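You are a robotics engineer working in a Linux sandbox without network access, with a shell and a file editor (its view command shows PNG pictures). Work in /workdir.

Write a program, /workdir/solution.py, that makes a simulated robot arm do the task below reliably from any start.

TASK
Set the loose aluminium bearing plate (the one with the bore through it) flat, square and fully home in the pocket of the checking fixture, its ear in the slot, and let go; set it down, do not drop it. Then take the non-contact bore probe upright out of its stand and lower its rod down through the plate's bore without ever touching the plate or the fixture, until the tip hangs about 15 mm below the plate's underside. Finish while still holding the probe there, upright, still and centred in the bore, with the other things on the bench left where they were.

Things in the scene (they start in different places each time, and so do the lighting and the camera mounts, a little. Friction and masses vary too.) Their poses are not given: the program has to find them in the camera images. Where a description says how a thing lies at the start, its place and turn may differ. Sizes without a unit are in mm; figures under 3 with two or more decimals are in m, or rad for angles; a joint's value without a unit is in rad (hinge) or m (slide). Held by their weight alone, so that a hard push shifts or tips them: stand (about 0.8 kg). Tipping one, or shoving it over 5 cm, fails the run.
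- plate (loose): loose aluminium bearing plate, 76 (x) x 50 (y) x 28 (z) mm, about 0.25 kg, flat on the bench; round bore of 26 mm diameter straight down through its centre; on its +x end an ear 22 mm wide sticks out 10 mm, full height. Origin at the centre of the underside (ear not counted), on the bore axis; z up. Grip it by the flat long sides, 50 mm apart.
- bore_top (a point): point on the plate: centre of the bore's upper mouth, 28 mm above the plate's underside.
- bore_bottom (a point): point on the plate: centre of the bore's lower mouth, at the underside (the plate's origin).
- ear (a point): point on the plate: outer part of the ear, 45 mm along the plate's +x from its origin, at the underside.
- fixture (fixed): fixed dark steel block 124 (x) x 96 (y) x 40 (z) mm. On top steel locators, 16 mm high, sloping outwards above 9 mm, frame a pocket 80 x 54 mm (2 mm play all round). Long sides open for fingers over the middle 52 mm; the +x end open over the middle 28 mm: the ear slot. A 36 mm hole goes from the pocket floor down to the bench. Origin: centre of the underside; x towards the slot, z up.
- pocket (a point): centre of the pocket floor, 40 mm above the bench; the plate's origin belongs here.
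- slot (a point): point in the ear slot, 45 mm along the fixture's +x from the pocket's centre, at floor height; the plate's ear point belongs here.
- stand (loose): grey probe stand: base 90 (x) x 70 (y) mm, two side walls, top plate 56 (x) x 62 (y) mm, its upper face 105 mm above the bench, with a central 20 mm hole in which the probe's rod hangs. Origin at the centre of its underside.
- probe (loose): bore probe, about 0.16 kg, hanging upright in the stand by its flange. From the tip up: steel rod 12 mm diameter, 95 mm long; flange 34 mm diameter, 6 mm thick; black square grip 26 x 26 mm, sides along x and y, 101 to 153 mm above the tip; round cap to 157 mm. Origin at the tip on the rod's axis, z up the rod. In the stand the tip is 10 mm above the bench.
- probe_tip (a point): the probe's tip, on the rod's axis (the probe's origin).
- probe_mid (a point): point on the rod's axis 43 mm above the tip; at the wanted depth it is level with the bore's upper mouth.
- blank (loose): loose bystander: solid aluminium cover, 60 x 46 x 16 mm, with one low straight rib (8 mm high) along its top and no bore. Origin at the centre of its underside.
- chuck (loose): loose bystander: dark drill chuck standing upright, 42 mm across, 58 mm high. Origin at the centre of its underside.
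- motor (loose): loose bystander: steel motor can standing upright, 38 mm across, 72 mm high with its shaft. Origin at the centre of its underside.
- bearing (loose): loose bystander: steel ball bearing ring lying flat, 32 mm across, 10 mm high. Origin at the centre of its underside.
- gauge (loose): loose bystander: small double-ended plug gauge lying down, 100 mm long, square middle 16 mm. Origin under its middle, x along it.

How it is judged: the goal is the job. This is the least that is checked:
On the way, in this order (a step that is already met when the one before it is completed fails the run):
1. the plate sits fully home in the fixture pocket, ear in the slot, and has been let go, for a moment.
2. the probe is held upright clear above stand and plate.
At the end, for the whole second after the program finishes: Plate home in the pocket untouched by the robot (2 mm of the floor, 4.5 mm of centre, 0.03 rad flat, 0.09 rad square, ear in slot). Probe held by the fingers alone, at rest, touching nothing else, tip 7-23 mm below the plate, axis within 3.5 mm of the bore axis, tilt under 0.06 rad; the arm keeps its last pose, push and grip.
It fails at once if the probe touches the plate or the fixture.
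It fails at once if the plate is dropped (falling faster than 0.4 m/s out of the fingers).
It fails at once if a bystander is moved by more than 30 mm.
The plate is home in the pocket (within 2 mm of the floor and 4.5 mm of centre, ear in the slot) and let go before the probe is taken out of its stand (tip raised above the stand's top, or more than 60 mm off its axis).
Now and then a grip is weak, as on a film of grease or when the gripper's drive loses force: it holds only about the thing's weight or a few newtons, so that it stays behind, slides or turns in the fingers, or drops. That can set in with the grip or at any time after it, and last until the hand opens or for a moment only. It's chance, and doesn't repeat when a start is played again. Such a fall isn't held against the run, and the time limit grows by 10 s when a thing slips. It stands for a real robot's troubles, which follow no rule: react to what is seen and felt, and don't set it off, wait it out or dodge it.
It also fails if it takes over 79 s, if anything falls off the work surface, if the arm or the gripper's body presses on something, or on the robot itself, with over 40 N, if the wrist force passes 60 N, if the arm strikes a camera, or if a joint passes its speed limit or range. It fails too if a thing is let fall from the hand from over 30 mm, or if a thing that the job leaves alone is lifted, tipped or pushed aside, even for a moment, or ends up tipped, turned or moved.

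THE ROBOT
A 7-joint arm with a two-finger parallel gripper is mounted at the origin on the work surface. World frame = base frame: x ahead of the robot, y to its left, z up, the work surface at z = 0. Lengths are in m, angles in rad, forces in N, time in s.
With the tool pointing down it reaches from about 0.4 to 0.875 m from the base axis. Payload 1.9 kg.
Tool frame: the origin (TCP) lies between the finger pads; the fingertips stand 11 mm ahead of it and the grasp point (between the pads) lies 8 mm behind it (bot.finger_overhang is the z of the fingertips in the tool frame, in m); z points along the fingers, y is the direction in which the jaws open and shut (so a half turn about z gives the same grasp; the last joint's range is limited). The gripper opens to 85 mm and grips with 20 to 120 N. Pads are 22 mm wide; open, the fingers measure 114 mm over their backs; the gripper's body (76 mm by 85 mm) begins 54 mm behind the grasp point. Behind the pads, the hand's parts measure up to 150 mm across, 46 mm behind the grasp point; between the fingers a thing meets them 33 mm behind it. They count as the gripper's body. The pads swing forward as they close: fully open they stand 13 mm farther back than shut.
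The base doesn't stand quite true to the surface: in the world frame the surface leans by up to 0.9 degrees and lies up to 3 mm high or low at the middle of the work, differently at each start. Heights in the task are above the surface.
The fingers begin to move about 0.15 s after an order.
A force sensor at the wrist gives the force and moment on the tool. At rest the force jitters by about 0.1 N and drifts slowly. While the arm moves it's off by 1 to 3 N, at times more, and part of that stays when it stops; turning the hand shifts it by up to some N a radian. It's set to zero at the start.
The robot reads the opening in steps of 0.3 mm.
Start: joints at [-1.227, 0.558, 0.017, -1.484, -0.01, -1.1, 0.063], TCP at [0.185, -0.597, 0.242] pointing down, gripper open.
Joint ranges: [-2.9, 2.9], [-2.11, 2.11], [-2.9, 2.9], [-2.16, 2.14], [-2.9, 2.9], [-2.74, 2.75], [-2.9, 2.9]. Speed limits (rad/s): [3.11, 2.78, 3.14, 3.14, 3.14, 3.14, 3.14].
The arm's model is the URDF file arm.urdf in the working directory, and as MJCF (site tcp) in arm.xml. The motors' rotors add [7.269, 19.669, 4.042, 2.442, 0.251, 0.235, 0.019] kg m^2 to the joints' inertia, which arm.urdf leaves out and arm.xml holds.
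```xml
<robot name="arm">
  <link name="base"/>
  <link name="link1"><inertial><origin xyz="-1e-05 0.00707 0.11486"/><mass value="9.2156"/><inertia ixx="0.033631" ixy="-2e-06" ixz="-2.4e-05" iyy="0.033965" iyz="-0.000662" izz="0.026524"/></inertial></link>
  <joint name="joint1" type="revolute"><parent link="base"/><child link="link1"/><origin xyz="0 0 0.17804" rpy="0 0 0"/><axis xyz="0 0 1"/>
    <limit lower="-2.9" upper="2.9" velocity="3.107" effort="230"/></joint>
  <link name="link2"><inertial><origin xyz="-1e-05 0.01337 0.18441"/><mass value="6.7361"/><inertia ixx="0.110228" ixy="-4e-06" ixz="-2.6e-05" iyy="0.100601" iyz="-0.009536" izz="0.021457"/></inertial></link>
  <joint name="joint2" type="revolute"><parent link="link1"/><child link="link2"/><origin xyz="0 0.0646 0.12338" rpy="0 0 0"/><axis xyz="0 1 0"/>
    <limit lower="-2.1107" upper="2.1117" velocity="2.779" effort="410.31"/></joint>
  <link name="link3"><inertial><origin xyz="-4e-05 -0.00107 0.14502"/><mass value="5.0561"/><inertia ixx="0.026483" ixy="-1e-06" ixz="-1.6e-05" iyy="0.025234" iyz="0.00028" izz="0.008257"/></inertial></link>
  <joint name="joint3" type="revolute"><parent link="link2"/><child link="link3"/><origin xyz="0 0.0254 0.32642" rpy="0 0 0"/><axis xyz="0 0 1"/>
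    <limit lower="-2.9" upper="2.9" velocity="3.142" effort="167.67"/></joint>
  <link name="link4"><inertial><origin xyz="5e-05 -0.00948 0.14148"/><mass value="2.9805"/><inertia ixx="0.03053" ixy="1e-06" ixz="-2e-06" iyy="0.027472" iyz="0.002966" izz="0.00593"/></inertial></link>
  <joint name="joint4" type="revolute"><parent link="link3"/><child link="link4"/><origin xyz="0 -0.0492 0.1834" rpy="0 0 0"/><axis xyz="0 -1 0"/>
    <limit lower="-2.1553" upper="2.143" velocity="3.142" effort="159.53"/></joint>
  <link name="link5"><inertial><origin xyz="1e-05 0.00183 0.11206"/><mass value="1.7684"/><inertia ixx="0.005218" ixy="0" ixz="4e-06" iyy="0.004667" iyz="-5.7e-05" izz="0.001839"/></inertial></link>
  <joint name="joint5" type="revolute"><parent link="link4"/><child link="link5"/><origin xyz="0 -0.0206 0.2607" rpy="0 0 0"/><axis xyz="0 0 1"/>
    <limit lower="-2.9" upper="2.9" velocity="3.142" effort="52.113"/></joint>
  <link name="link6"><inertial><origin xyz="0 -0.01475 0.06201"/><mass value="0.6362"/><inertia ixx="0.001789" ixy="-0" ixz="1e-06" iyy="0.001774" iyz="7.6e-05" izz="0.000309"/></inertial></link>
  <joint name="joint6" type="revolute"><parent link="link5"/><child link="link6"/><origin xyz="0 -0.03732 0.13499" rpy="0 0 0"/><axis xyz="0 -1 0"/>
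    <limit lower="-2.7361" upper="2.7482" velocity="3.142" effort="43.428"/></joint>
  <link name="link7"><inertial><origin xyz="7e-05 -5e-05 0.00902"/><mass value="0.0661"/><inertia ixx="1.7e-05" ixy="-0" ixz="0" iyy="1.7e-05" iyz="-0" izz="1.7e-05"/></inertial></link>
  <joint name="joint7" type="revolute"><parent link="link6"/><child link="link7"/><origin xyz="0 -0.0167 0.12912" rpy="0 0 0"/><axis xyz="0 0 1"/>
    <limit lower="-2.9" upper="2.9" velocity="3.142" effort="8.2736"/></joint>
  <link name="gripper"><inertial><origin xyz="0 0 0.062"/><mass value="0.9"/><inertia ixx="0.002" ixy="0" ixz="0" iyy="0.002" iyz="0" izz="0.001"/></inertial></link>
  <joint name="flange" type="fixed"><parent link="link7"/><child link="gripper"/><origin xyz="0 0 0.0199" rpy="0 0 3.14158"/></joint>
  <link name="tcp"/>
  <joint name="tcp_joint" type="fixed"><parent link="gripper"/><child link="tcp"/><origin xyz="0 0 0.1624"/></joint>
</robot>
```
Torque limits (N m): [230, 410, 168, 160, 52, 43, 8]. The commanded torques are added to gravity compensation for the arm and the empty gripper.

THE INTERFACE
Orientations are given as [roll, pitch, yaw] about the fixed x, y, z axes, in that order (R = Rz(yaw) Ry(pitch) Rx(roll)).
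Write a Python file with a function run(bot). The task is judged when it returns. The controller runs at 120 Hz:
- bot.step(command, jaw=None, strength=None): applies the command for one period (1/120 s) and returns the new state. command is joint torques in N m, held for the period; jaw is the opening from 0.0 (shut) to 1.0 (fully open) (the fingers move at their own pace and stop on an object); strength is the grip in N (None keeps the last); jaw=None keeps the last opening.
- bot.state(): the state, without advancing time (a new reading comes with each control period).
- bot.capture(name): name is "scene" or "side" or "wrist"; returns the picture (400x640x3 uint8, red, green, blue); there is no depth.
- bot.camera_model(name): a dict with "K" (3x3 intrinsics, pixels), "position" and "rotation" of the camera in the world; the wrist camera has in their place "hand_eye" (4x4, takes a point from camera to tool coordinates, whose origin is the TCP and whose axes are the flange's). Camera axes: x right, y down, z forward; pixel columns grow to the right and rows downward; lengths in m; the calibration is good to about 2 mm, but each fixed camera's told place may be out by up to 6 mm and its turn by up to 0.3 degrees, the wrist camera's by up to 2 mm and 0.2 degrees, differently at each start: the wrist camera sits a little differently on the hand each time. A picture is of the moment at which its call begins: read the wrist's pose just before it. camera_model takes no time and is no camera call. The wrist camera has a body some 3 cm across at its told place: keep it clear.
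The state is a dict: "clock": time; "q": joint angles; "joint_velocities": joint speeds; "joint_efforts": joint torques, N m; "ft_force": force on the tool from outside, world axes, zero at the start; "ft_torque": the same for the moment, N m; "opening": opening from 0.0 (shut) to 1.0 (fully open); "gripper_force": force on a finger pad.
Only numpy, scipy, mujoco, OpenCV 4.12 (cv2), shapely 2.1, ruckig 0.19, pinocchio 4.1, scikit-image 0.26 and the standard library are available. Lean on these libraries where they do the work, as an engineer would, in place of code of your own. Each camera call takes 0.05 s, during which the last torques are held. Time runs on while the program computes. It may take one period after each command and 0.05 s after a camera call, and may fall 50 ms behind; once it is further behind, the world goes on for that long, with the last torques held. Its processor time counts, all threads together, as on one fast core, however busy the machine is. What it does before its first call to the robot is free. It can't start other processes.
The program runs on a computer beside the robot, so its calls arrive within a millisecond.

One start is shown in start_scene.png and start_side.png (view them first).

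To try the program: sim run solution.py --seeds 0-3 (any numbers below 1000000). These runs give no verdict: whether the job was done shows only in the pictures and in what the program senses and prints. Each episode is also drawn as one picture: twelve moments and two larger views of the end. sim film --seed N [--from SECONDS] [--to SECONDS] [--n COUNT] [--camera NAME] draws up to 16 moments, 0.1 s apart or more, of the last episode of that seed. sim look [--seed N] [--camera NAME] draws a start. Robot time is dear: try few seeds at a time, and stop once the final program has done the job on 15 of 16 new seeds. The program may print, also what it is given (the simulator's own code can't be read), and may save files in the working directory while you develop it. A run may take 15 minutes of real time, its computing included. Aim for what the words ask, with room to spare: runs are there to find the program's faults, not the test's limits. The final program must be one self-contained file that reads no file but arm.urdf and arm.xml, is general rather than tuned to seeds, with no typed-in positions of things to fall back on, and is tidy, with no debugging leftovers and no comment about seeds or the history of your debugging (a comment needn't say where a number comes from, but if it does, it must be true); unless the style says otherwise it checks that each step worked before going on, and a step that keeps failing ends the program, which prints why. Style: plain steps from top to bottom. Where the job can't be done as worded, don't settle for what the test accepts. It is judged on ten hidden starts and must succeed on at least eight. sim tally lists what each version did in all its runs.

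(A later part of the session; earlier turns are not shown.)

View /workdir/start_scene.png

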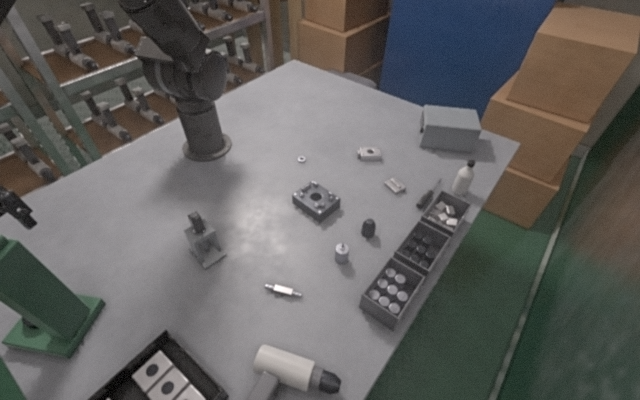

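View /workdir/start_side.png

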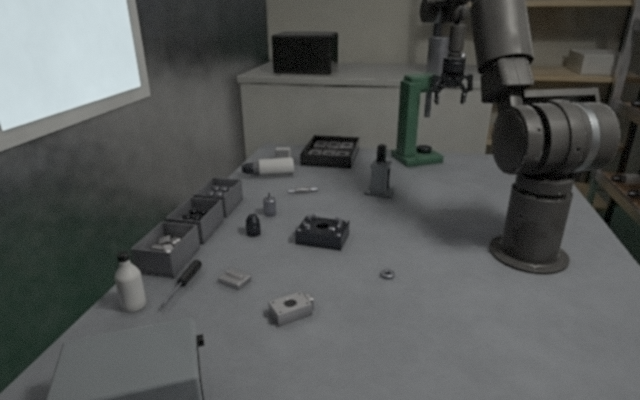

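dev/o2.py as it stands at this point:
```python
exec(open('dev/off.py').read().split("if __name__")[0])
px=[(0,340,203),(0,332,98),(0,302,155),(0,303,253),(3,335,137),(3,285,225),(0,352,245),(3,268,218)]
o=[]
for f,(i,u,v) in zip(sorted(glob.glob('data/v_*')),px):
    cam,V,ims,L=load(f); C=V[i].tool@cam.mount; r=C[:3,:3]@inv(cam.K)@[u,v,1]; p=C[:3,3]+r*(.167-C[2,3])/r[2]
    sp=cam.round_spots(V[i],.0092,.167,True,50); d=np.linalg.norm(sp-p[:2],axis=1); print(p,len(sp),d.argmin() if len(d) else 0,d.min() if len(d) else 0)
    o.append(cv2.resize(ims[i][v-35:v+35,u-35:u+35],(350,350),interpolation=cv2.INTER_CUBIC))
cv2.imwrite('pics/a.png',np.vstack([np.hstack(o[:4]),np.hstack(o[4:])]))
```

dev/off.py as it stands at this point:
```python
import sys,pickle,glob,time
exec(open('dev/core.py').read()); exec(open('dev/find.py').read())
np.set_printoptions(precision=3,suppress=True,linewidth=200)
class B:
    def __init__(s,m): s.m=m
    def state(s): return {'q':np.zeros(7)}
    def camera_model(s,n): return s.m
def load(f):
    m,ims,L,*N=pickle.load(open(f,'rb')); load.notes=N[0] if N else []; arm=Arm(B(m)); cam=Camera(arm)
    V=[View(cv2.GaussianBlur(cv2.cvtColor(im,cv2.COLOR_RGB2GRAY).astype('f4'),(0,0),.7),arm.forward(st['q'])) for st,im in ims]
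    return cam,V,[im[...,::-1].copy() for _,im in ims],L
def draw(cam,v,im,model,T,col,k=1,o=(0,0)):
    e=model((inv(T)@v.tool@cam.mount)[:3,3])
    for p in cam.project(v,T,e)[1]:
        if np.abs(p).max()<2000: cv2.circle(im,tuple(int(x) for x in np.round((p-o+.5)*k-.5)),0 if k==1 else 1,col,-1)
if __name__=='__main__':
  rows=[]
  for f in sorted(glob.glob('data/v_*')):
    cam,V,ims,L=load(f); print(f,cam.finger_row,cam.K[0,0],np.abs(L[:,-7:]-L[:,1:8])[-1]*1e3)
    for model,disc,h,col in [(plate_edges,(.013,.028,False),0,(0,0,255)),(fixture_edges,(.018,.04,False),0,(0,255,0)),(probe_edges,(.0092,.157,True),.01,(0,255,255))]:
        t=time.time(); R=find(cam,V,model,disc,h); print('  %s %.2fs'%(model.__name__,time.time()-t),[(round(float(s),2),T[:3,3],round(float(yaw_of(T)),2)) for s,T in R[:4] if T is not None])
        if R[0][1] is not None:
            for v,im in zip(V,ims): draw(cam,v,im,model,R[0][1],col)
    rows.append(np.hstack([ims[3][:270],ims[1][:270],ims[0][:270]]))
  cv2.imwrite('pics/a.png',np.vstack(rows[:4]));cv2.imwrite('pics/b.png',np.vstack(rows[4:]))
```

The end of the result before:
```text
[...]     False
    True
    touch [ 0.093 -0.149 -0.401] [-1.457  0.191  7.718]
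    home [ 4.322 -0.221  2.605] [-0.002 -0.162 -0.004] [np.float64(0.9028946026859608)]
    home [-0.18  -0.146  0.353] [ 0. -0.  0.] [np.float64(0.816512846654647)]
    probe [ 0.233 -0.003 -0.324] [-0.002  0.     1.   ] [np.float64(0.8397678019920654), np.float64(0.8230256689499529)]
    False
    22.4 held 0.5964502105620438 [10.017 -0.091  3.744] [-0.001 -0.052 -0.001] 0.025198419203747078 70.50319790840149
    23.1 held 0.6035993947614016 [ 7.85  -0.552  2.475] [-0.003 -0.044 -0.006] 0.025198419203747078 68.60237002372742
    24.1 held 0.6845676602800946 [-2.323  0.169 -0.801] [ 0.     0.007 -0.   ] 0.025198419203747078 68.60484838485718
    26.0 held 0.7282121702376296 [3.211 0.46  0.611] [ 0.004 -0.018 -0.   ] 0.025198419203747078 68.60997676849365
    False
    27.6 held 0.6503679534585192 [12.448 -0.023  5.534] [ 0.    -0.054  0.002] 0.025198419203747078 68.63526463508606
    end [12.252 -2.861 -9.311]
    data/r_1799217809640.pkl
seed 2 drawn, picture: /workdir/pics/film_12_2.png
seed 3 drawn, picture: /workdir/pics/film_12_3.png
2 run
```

```bash
cd /workdir; cat > dev/o3.py <<'E'
exec(open('dev/off.py').read().split("if __name__")[0])
cam,V,ims,L=load(sys.argv[1])
F=np.linalg.norm(L[:,22:25],axis=1); k=np.nonzero(F>9)[0]
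for i in k[::max(1,len(k)//40)]: print('%.3f'%L[i,0],L[i,22:25],L[i,28:30],cam.arm.forward(L[i,1:8])[:3,3]*1e3)
o=[]
for i,m,T,mount,E in load.notes:
    cam.mount=mount; c=cam.pixels(apply(inv(V[i].tool@mount)@T,np.array([[0,0,.02 if 'plate' in m else .1]])))[0]
    x,y=int(np.clip(c[0]-120,0,400)),int(np.clip(c[1]-120,0,160))
    im=cv2.resize(ims[i][y:y+240,x:x+240],None,fx=2,fy=2,interpolation=cv2.INTER_CUBIC); im=(255*(im/255)**.7).astype('u1')
    draw(cam,V[i],im,globals()[m],T,(0,0,255),2,(x,y)); o.append(im)
o=o[:12]
while len(o)%4: o.append(0*o[0])
cv2.imwrite('pics/a.png',np.vstack([np.hstack(o[i:i+4]) for i in range(0,len(o),4)]))
E
python dev/o3.py data/r_1799217811866.pkl
```

View /workdir/pics/a.png

View /workdir/pics/film_12_2.png

```text
11.167 [-3.365 -2.498 26.757] [ 0.579 21.412] [464.05  257.647  15.473]
11.175 [-14.55   -3.799  42.593] [ 0.572 65.251] [464.166 257.662  15.687]
11.192 [-2.064 -1.889 27.566] [ 0.572 75.119] [464.255 257.711  15.718]
11.200 [-7.435 -0.36  57.864] [ 0.572 78.838] [464.276 257.71   15.673]
11.208 [-5.369 -0.575 43.493] [ 0.572 77.328] [464.264 257.705  15.703]
11.217 [-3.09  -0.794 31.1  ] [ 0.572 75.695] [464.259 257.71   15.723]
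11.225 [-4.185 -1.801 41.928] [ 0.572 76.785] [464.261 257.712  15.694]
11.233 [-6.061 -0.765 49.406] [ 0.572 77.628] [464.265 257.708  15.683]
11.242 [-5.503 -0.495 44.658] [ 0.572 77.414] [464.264 257.704  15.692]
11.250 [-5.119 -0.675 43.456] [ 0.572 77.229] [464.262 257.705  15.689]
11.258 [-5.39  -1.102 47.951] [ 0.572 77.433] [464.259 257.709  15.679]
11.267 [-5.658 -0.94  49.155] [ 0.572 77.566] [464.261 257.708  15.678]
11.275 [-5.846 -0.482 48.868] [ 0.572 77.589] [464.262 257.706  15.677]
11.283 [-6.074 -0.508 50.529] [ 0.572 77.641] [464.259 257.705  15.672]
11.292 [-6.167 -0.706 52.207] [ 0.572 77.86 ] [464.262 257.705  15.669]
11.300 [-6.206 -0.7   52.379] [ 0.572 77.895] [464.261 257.708  15.667]
11.308 [-6.176 -0.714 52.666] [ 0.572 77.903] [464.261 257.706  15.666]
11.317 [-6.358 -0.531 53.542] [ 0.572 78.   ] [464.258 257.704  15.661]
11.325 [-6.54  -0.671 54.281] [ 0.572 78.104] [464.259 257.701  15.659]
11.333 [-6.525 -0.529 54.426] [ 0.572 78.138] [464.259 257.704  15.659]
11.342 [-6.558 -0.637 54.806] [ 0.572 78.175] [464.26  257.704  15.658]
11.350 [-6.559 -0.627 55.476] [ 0.572 78.237] [464.26  257.704  15.657]
11.358 [-6.814 -0.717 56.148] [ 0.572 78.331] [464.26  257.703  15.654]
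11.367 [-6.747 -0.661 57.074] [ 0.572 78.431] [464.258 257.702  15.652]
11.375 [-6.891 -0.627 57.31 ] [ 0.572 78.497] [464.259 257.702  15.651]
11.433 [-3.302 -0.816 30.584] [ 0.572 75.74 ] [464.264 257.712  15.733]
11.442 [-3.536 -1.287 32.278] [ 0.572 75.705] [464.263 257.711  15.729]
11.450 [-3.761 -1.28  33.289] [ 0.572 75.694] [464.263 257.711  15.728]
11.458 [-3.589 -1.062 32.196] [ 0.572 75.718] [464.265 257.711  15.732]
11.467 [-3.495 -1.181 31.74 ] [ 0.572 75.722] [464.266 257.714  15.732]
11.475 [-3.641 -1.371 32.122] [ 0.572 75.713] [464.264 257.712  15.733]
11.483 [-3.082 -1.167 28.676] [ 0.572 75.568] [464.265 257.714  15.744]
11.492 [-1.573 -0.931 20.661] [ 0.572 74.466] [464.26  257.716  15.771]
11.500 [ 0.453 -0.687 10.184] [ 0.572 73.098] [464.259 257.717  15.813]
23.083 [ 0.088  2.824 15.187] [ 0.303 13.478] [ 385.141 -240.628  131.294]
23.092 [-3.997  5.319 24.789] [ 0.296 68.798] [ 385.227 -240.681  131.416]
23.100 [ 0.717 -0.214 10.471] [ 0.296 67.937] [ 385.223 -240.696  131.462]
23.108 [ 0.778  0.193 14.69 ] [ 0.296 68.21 ] [ 385.209 -240.704  131.438]
23.117 [ 0.598  1.188 23.529] [ 0.296 69.515] [ 385.238 -240.731  131.409]
23.125 [ 0.291  1.817 28.789] [ 0.296 70.128] [ 385.237 -240.732  131.392]
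23.133 [ 0.565  1.2   24.527] [ 0.296 70.107] [ 385.232 -240.722  131.404]
23.142 [ 0.674  0.74  21.405] [ 0.296 69.708] [ 385.23  -240.716  131.411]
23.150 [ 0.583  0.926 23.75 ] [ 0.296 69.674] [ 385.231 -240.723  131.403]
23.158 [ 0.54   1.59  27.433] [ 0.296 69.869] [ 385.234 -240.729  131.392]
23.167 [ 0.605  1.722 28.439] [ 0.296 70.012] [ 385.233 -240.731  131.389]
23.175 [ 0.615  1.673 27.303] [ 0.296 70.019] [ 385.23  -240.727  131.39 ]
23.183 [ 0.634  1.483 26.893] [ 0.296 70.021] [ 385.232 -240.722  131.391]
23.192 [ 0.549  1.531 27.771] [ 0.296 70.012] [ 385.232 -240.727  131.387]
23.200 [ 0.568  1.937 29.066] [ 0.296 70.038] [ 385.231 -240.73   131.384]
23.208 [ 0.522  1.98  29.47 ] [ 0.296 70.097] [ 385.231 -240.73   131.381]
23.217 [ 0.515  1.978 29.757] [ 0.296 70.11 ] [ 385.233 -240.728  131.381]
23.225 [ 0.469  1.894 30.075] [ 0.296 70.132] [ 385.231 -240.728  131.379]
23.233 [ 0.504  1.992 30.223] [ 0.296 70.157] [ 385.232 -240.729  131.379]
23.242 [ 0.342  2.007 30.429] [ 0.296 70.195] [ 385.232 -240.731  131.378]
23.250 [ 0.481  2.068 30.721] [ 0.296 70.227] [ 385.232 -240.73   131.377]
23.258 [ 0.276  2.016 30.83 ] [ 0.296 70.25 ] [ 385.232 -240.729  131.376]
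23.267 [ 0.421  2.019 30.802] [ 0.296 70.254] [ 385.233 -240.73   131.377]
23.275 [ 0.305  1.96  30.712] [ 0.296 70.257] [ 385.231 -240.73   131.377]
23.283 [ 0.315  1.992 30.894] [ 0.296 70.257] [ 385.23  -240.73   131.376]
23.292 [ 0.417  1.997 30.921] [ 0.296 70.256] [ 385.231 -240.73   131.376]
23.300 [ 0.457  2.008 30.819] [ 0.296 70.255] [ 385.233 -240.73   131.376]
23.308 [ 0.413  2.022 30.824] [ 0.296 70.256] [ 385.231 -240.729  131.376]
23.317 [ 0.427  2.027 30.865] [ 0.296 70.256] [ 385.232 -240.728  131.375]
23.325 [ 0.412  2.007 30.693] [ 0.296 70.256] [ 385.231 -240.728  131.375]
23.333 [ 0.436  2.066 30.897] [ 0.296 70.255] [ 385.233 -240.727  131.375]
23.392 [ 0.435  2.078 30.764] [ 0.296 70.255] [ 385.233 -240.73   131.376]
23.400 [ 0.432  2.138 30.765] [ 0.296 70.256] [ 385.234 -240.73   131.377]
23.408 [ 0.428  2.12  30.769] [ 0.296 70.256] [ 385.232 -240.731  131.377]
23.417 [ 0.367  2.019 30.338] [ 0.296 70.259] [ 385.234 -240.731  131.38 ]
23.425 [ 0.484  1.576 27.895] [ 0.296 70.285] [ 385.236 -240.727  131.39 ]
23.433 [ 0.925  0.95  21.955] [ 0.296 69.862] [ 385.233 -240.721  131.413]
23.442 [ 1.019  0.226 14.109] [ 0.296 68.724] [ 385.229 -240.712  131.452]
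```

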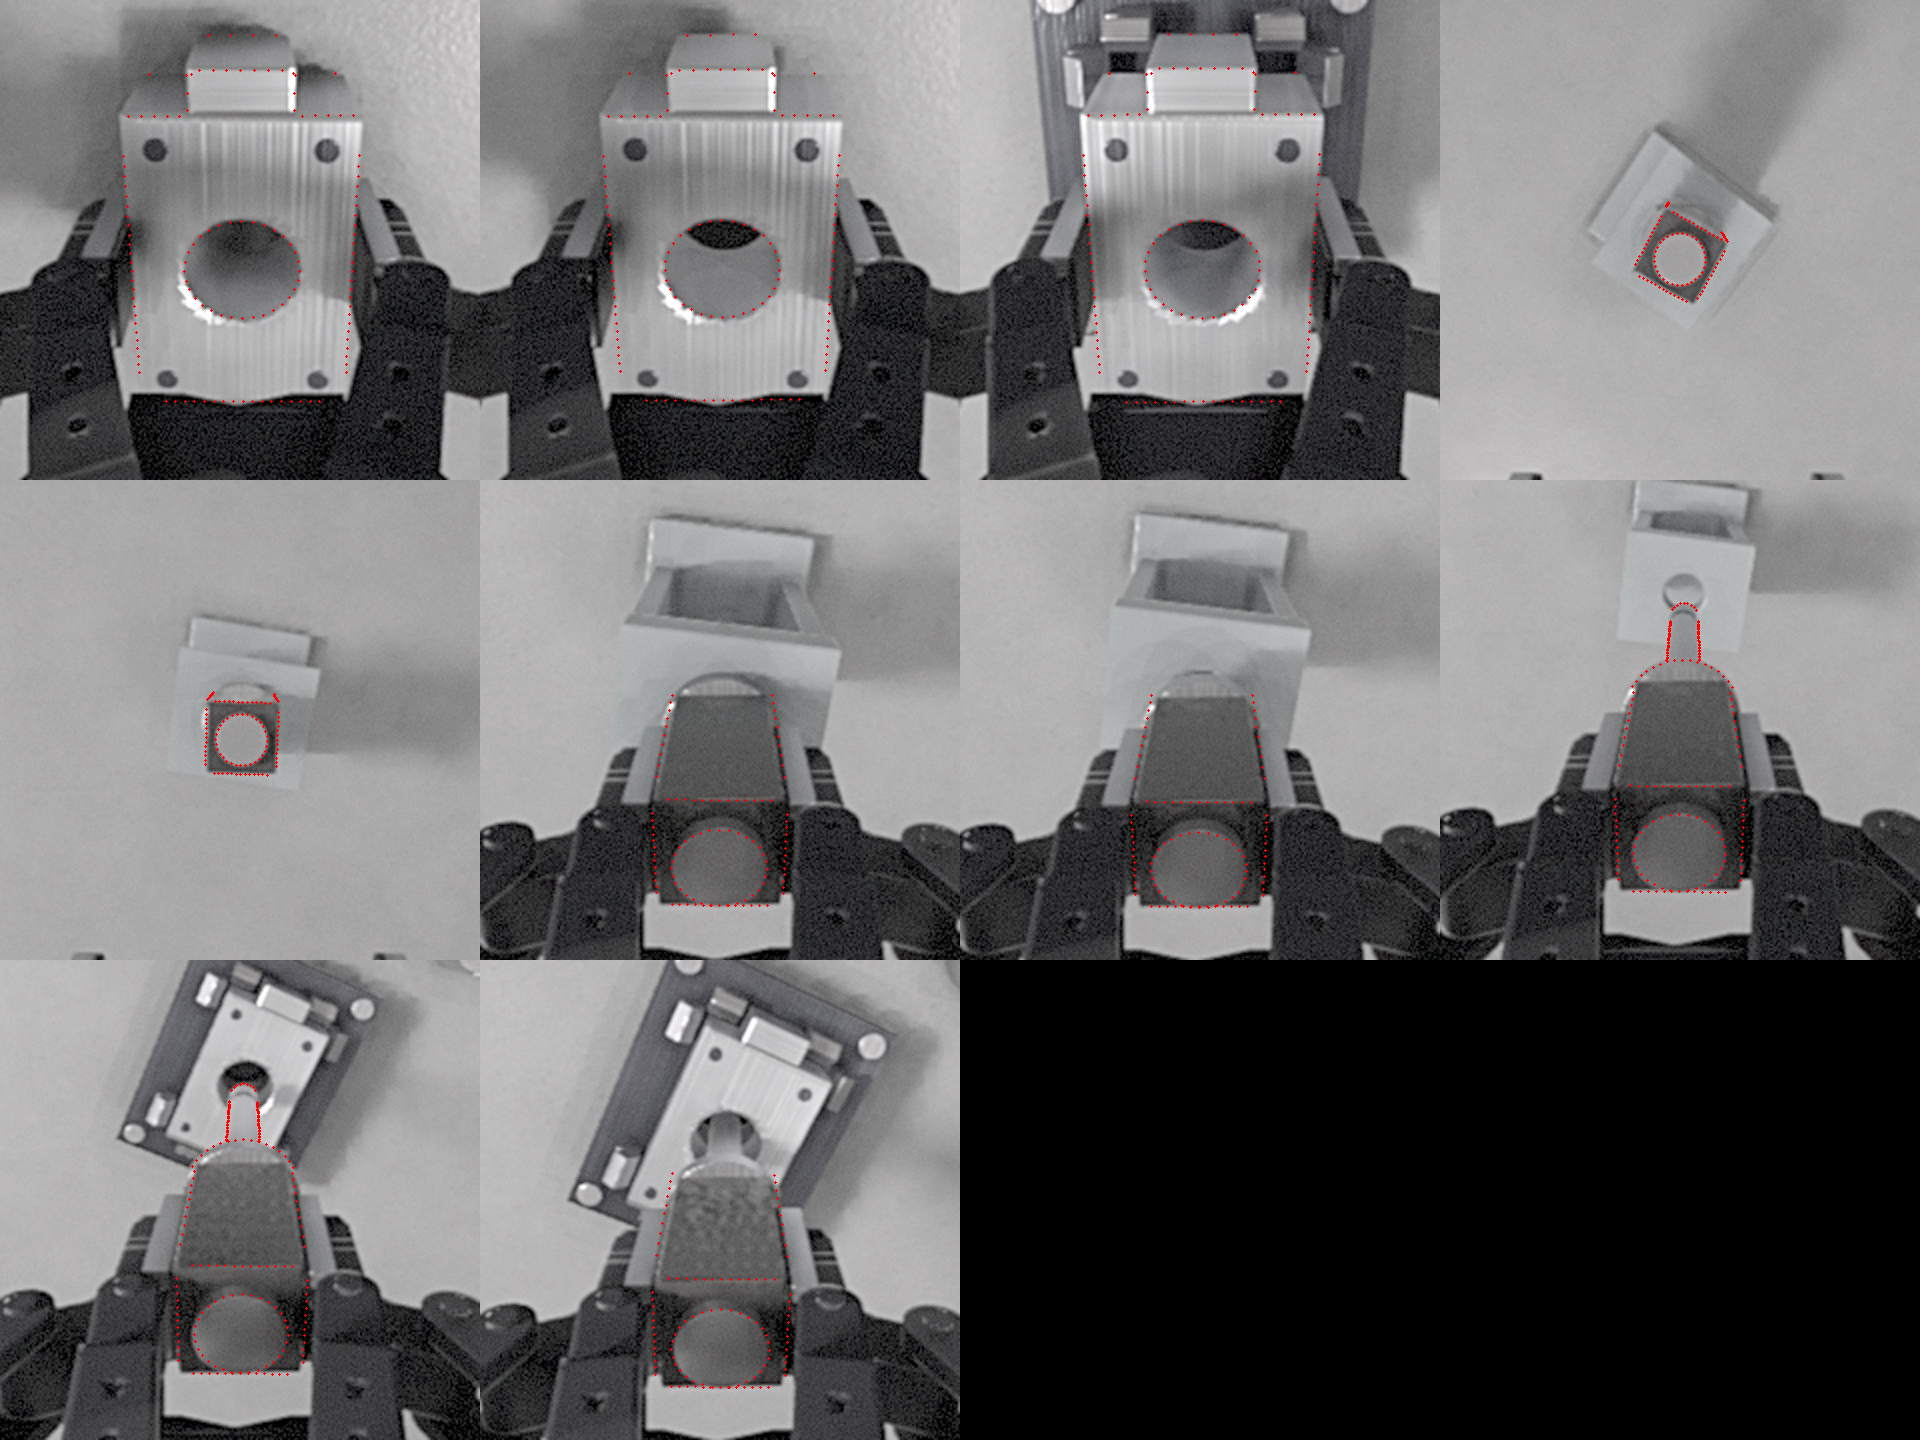

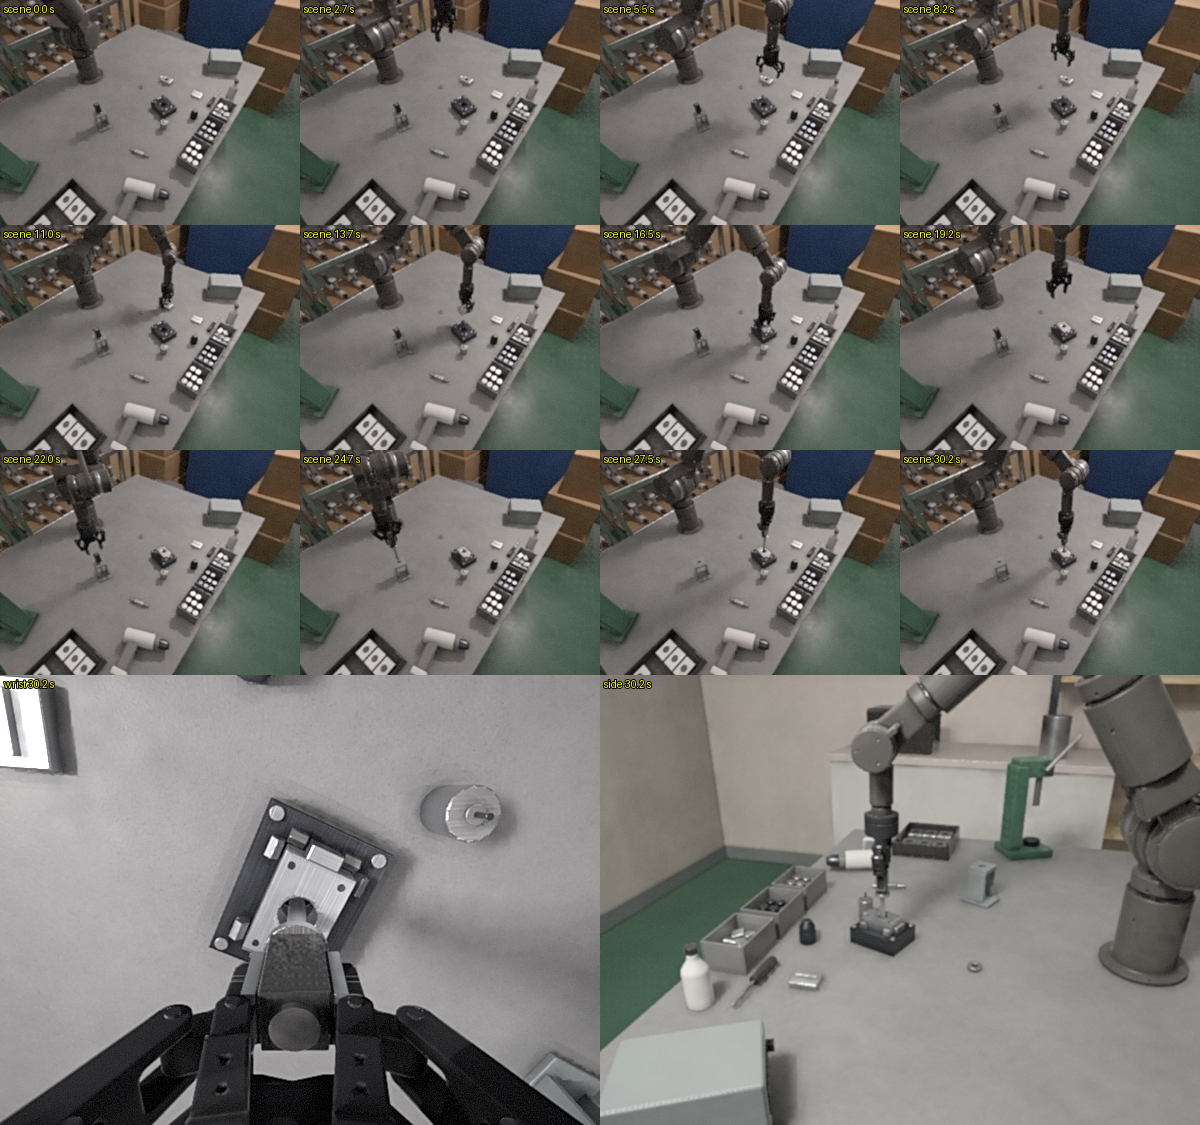

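```bash
cd /workdir; cat > dev/o4.py <<'E'
exec(open('dev/off.py').read().split("if __name__")[0])
o=[]
for f in sorted(glob.glob('data/r_*')):
    cam,V,ims,L=load(f); N=load.notes; cam.mount=N[-1][3]
    H=inv(V[N[5][0]].tool)@N[5][4]
    for n in (N[7],N[8]):
        i=n[0]; T=V[i].tool@H; x,y=262,170
        im=cv2.resize(ims[i][y:y+190,x:x+100],None,fx=5,fy=5,interpolation=cv2.INTER_CUBIC); im=(255*(im/255)**.7).astype('u1')
        draw(cam,V[i],im,whole_probe_edges,T,(0,0,255),5,(x,y)); o.append(im)
    # scan the top-down views
    for n in N[3:5]:
        i=n[0]
        def sc(e): 
            m=cam.match(V[i],n[2],lambda eye:e,2); return np.median(m[2]*np.sign(1))*m[0][:,2].mean()/305*1e3
        print('cap',sc(circle(CAP_RADIUS,.157)),'sq',sc(outline(GRIP_CORNERS,.153)))
    for n in N[5:]:
        i=n[0]; T=V[i].tool@H
        def sc(e):
            m=cam.match(V[i],T,lambda eye:e,4,True); return round(float(np.median(m[2])*m[0][:,2].mean()/305*1e3),2)
        c=circle(CAP_RADIUS,.157,64);r=rod_edges(np.array([1.,0,1]))
        print('held cap front/back/sides',sc(c[c[:,0]>.007]),sc(c[c[:,0]<-.007]),sc(c[abs(c[:,1])>.007]),'top front/back',sc(segment((.013,-.012,.153),(.013,.012,.153))),sc(segment((-.013,.012,.153),(-.013,-.012,.153))),
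          'bottom',sc(segment((.013,-.012,.101),(.013,.012,.101))),'flange',sc(r[r[:,2]==.095]),'tip',sc(r[(r[:,2]==0)]))
cv2.imwrite('pics/a.png',np.hstack(o))
E
python dev/o4.py
```

View /workdir/pics/a.png

```text
cap 0.08486505630515022 sq -0.25312393888149065
cap 0.10221963503307901 sq -0.30422014402912906
held cap front/back/sides -0.63 0.76 0.14 top front/back -0.4 0.15 bottom -0.7 flange -0.2 tip -0.64
held cap front/back/sides -0.58 0.7 0.01 top front/back -0.66 0.1 bottom -0.69 flange 0.13 tip 1.21
held cap front/back/sides -0.61 0.75 -0.05 top front/back -0.58 0.12 bottom -0.71 flange -0.3 tip -1.5
held cap front/back/sides -0.69 0.74 0.05 top front/back -0.44 0.12 bottom -0.67 flange -0.23 tip 0.87
held cap front/back/sides -0.7 0.75 0.12 top front/back -0.44 0.12 bottom -0.67 flange 0.05 tip -0.94
cap 0.12349926978568664 sq -0.36256330193423786
cap 0.1601954279662577 sq -0.39349399548337033
held cap front/back/sides -0.39 0.81 0.16 top front/back -0.9 0.03 bottom -1.02 flange -0.39 tip -2.47
held cap front/back/sides -0.34 0.77 0.19 top front/back -0.92 0.01 bottom -0.96 flange -0.28 tip 0.45
held cap front/back/sides -0.38 0.75 0.16 top front/back -0.62 -0.01 bottom -0.92 flange -0.58 tip -1.15
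held cap front/back/sides -0.38 0.76 0.09 top front/back -0.16 0.03 bottom -0.88 flange -0.36 tip -0.36
held cap front/back/sides -0.36 0.76 0.15 top front/back -0.2 0.02 bottom -0.86 flange -0.22 tip -0.63
```

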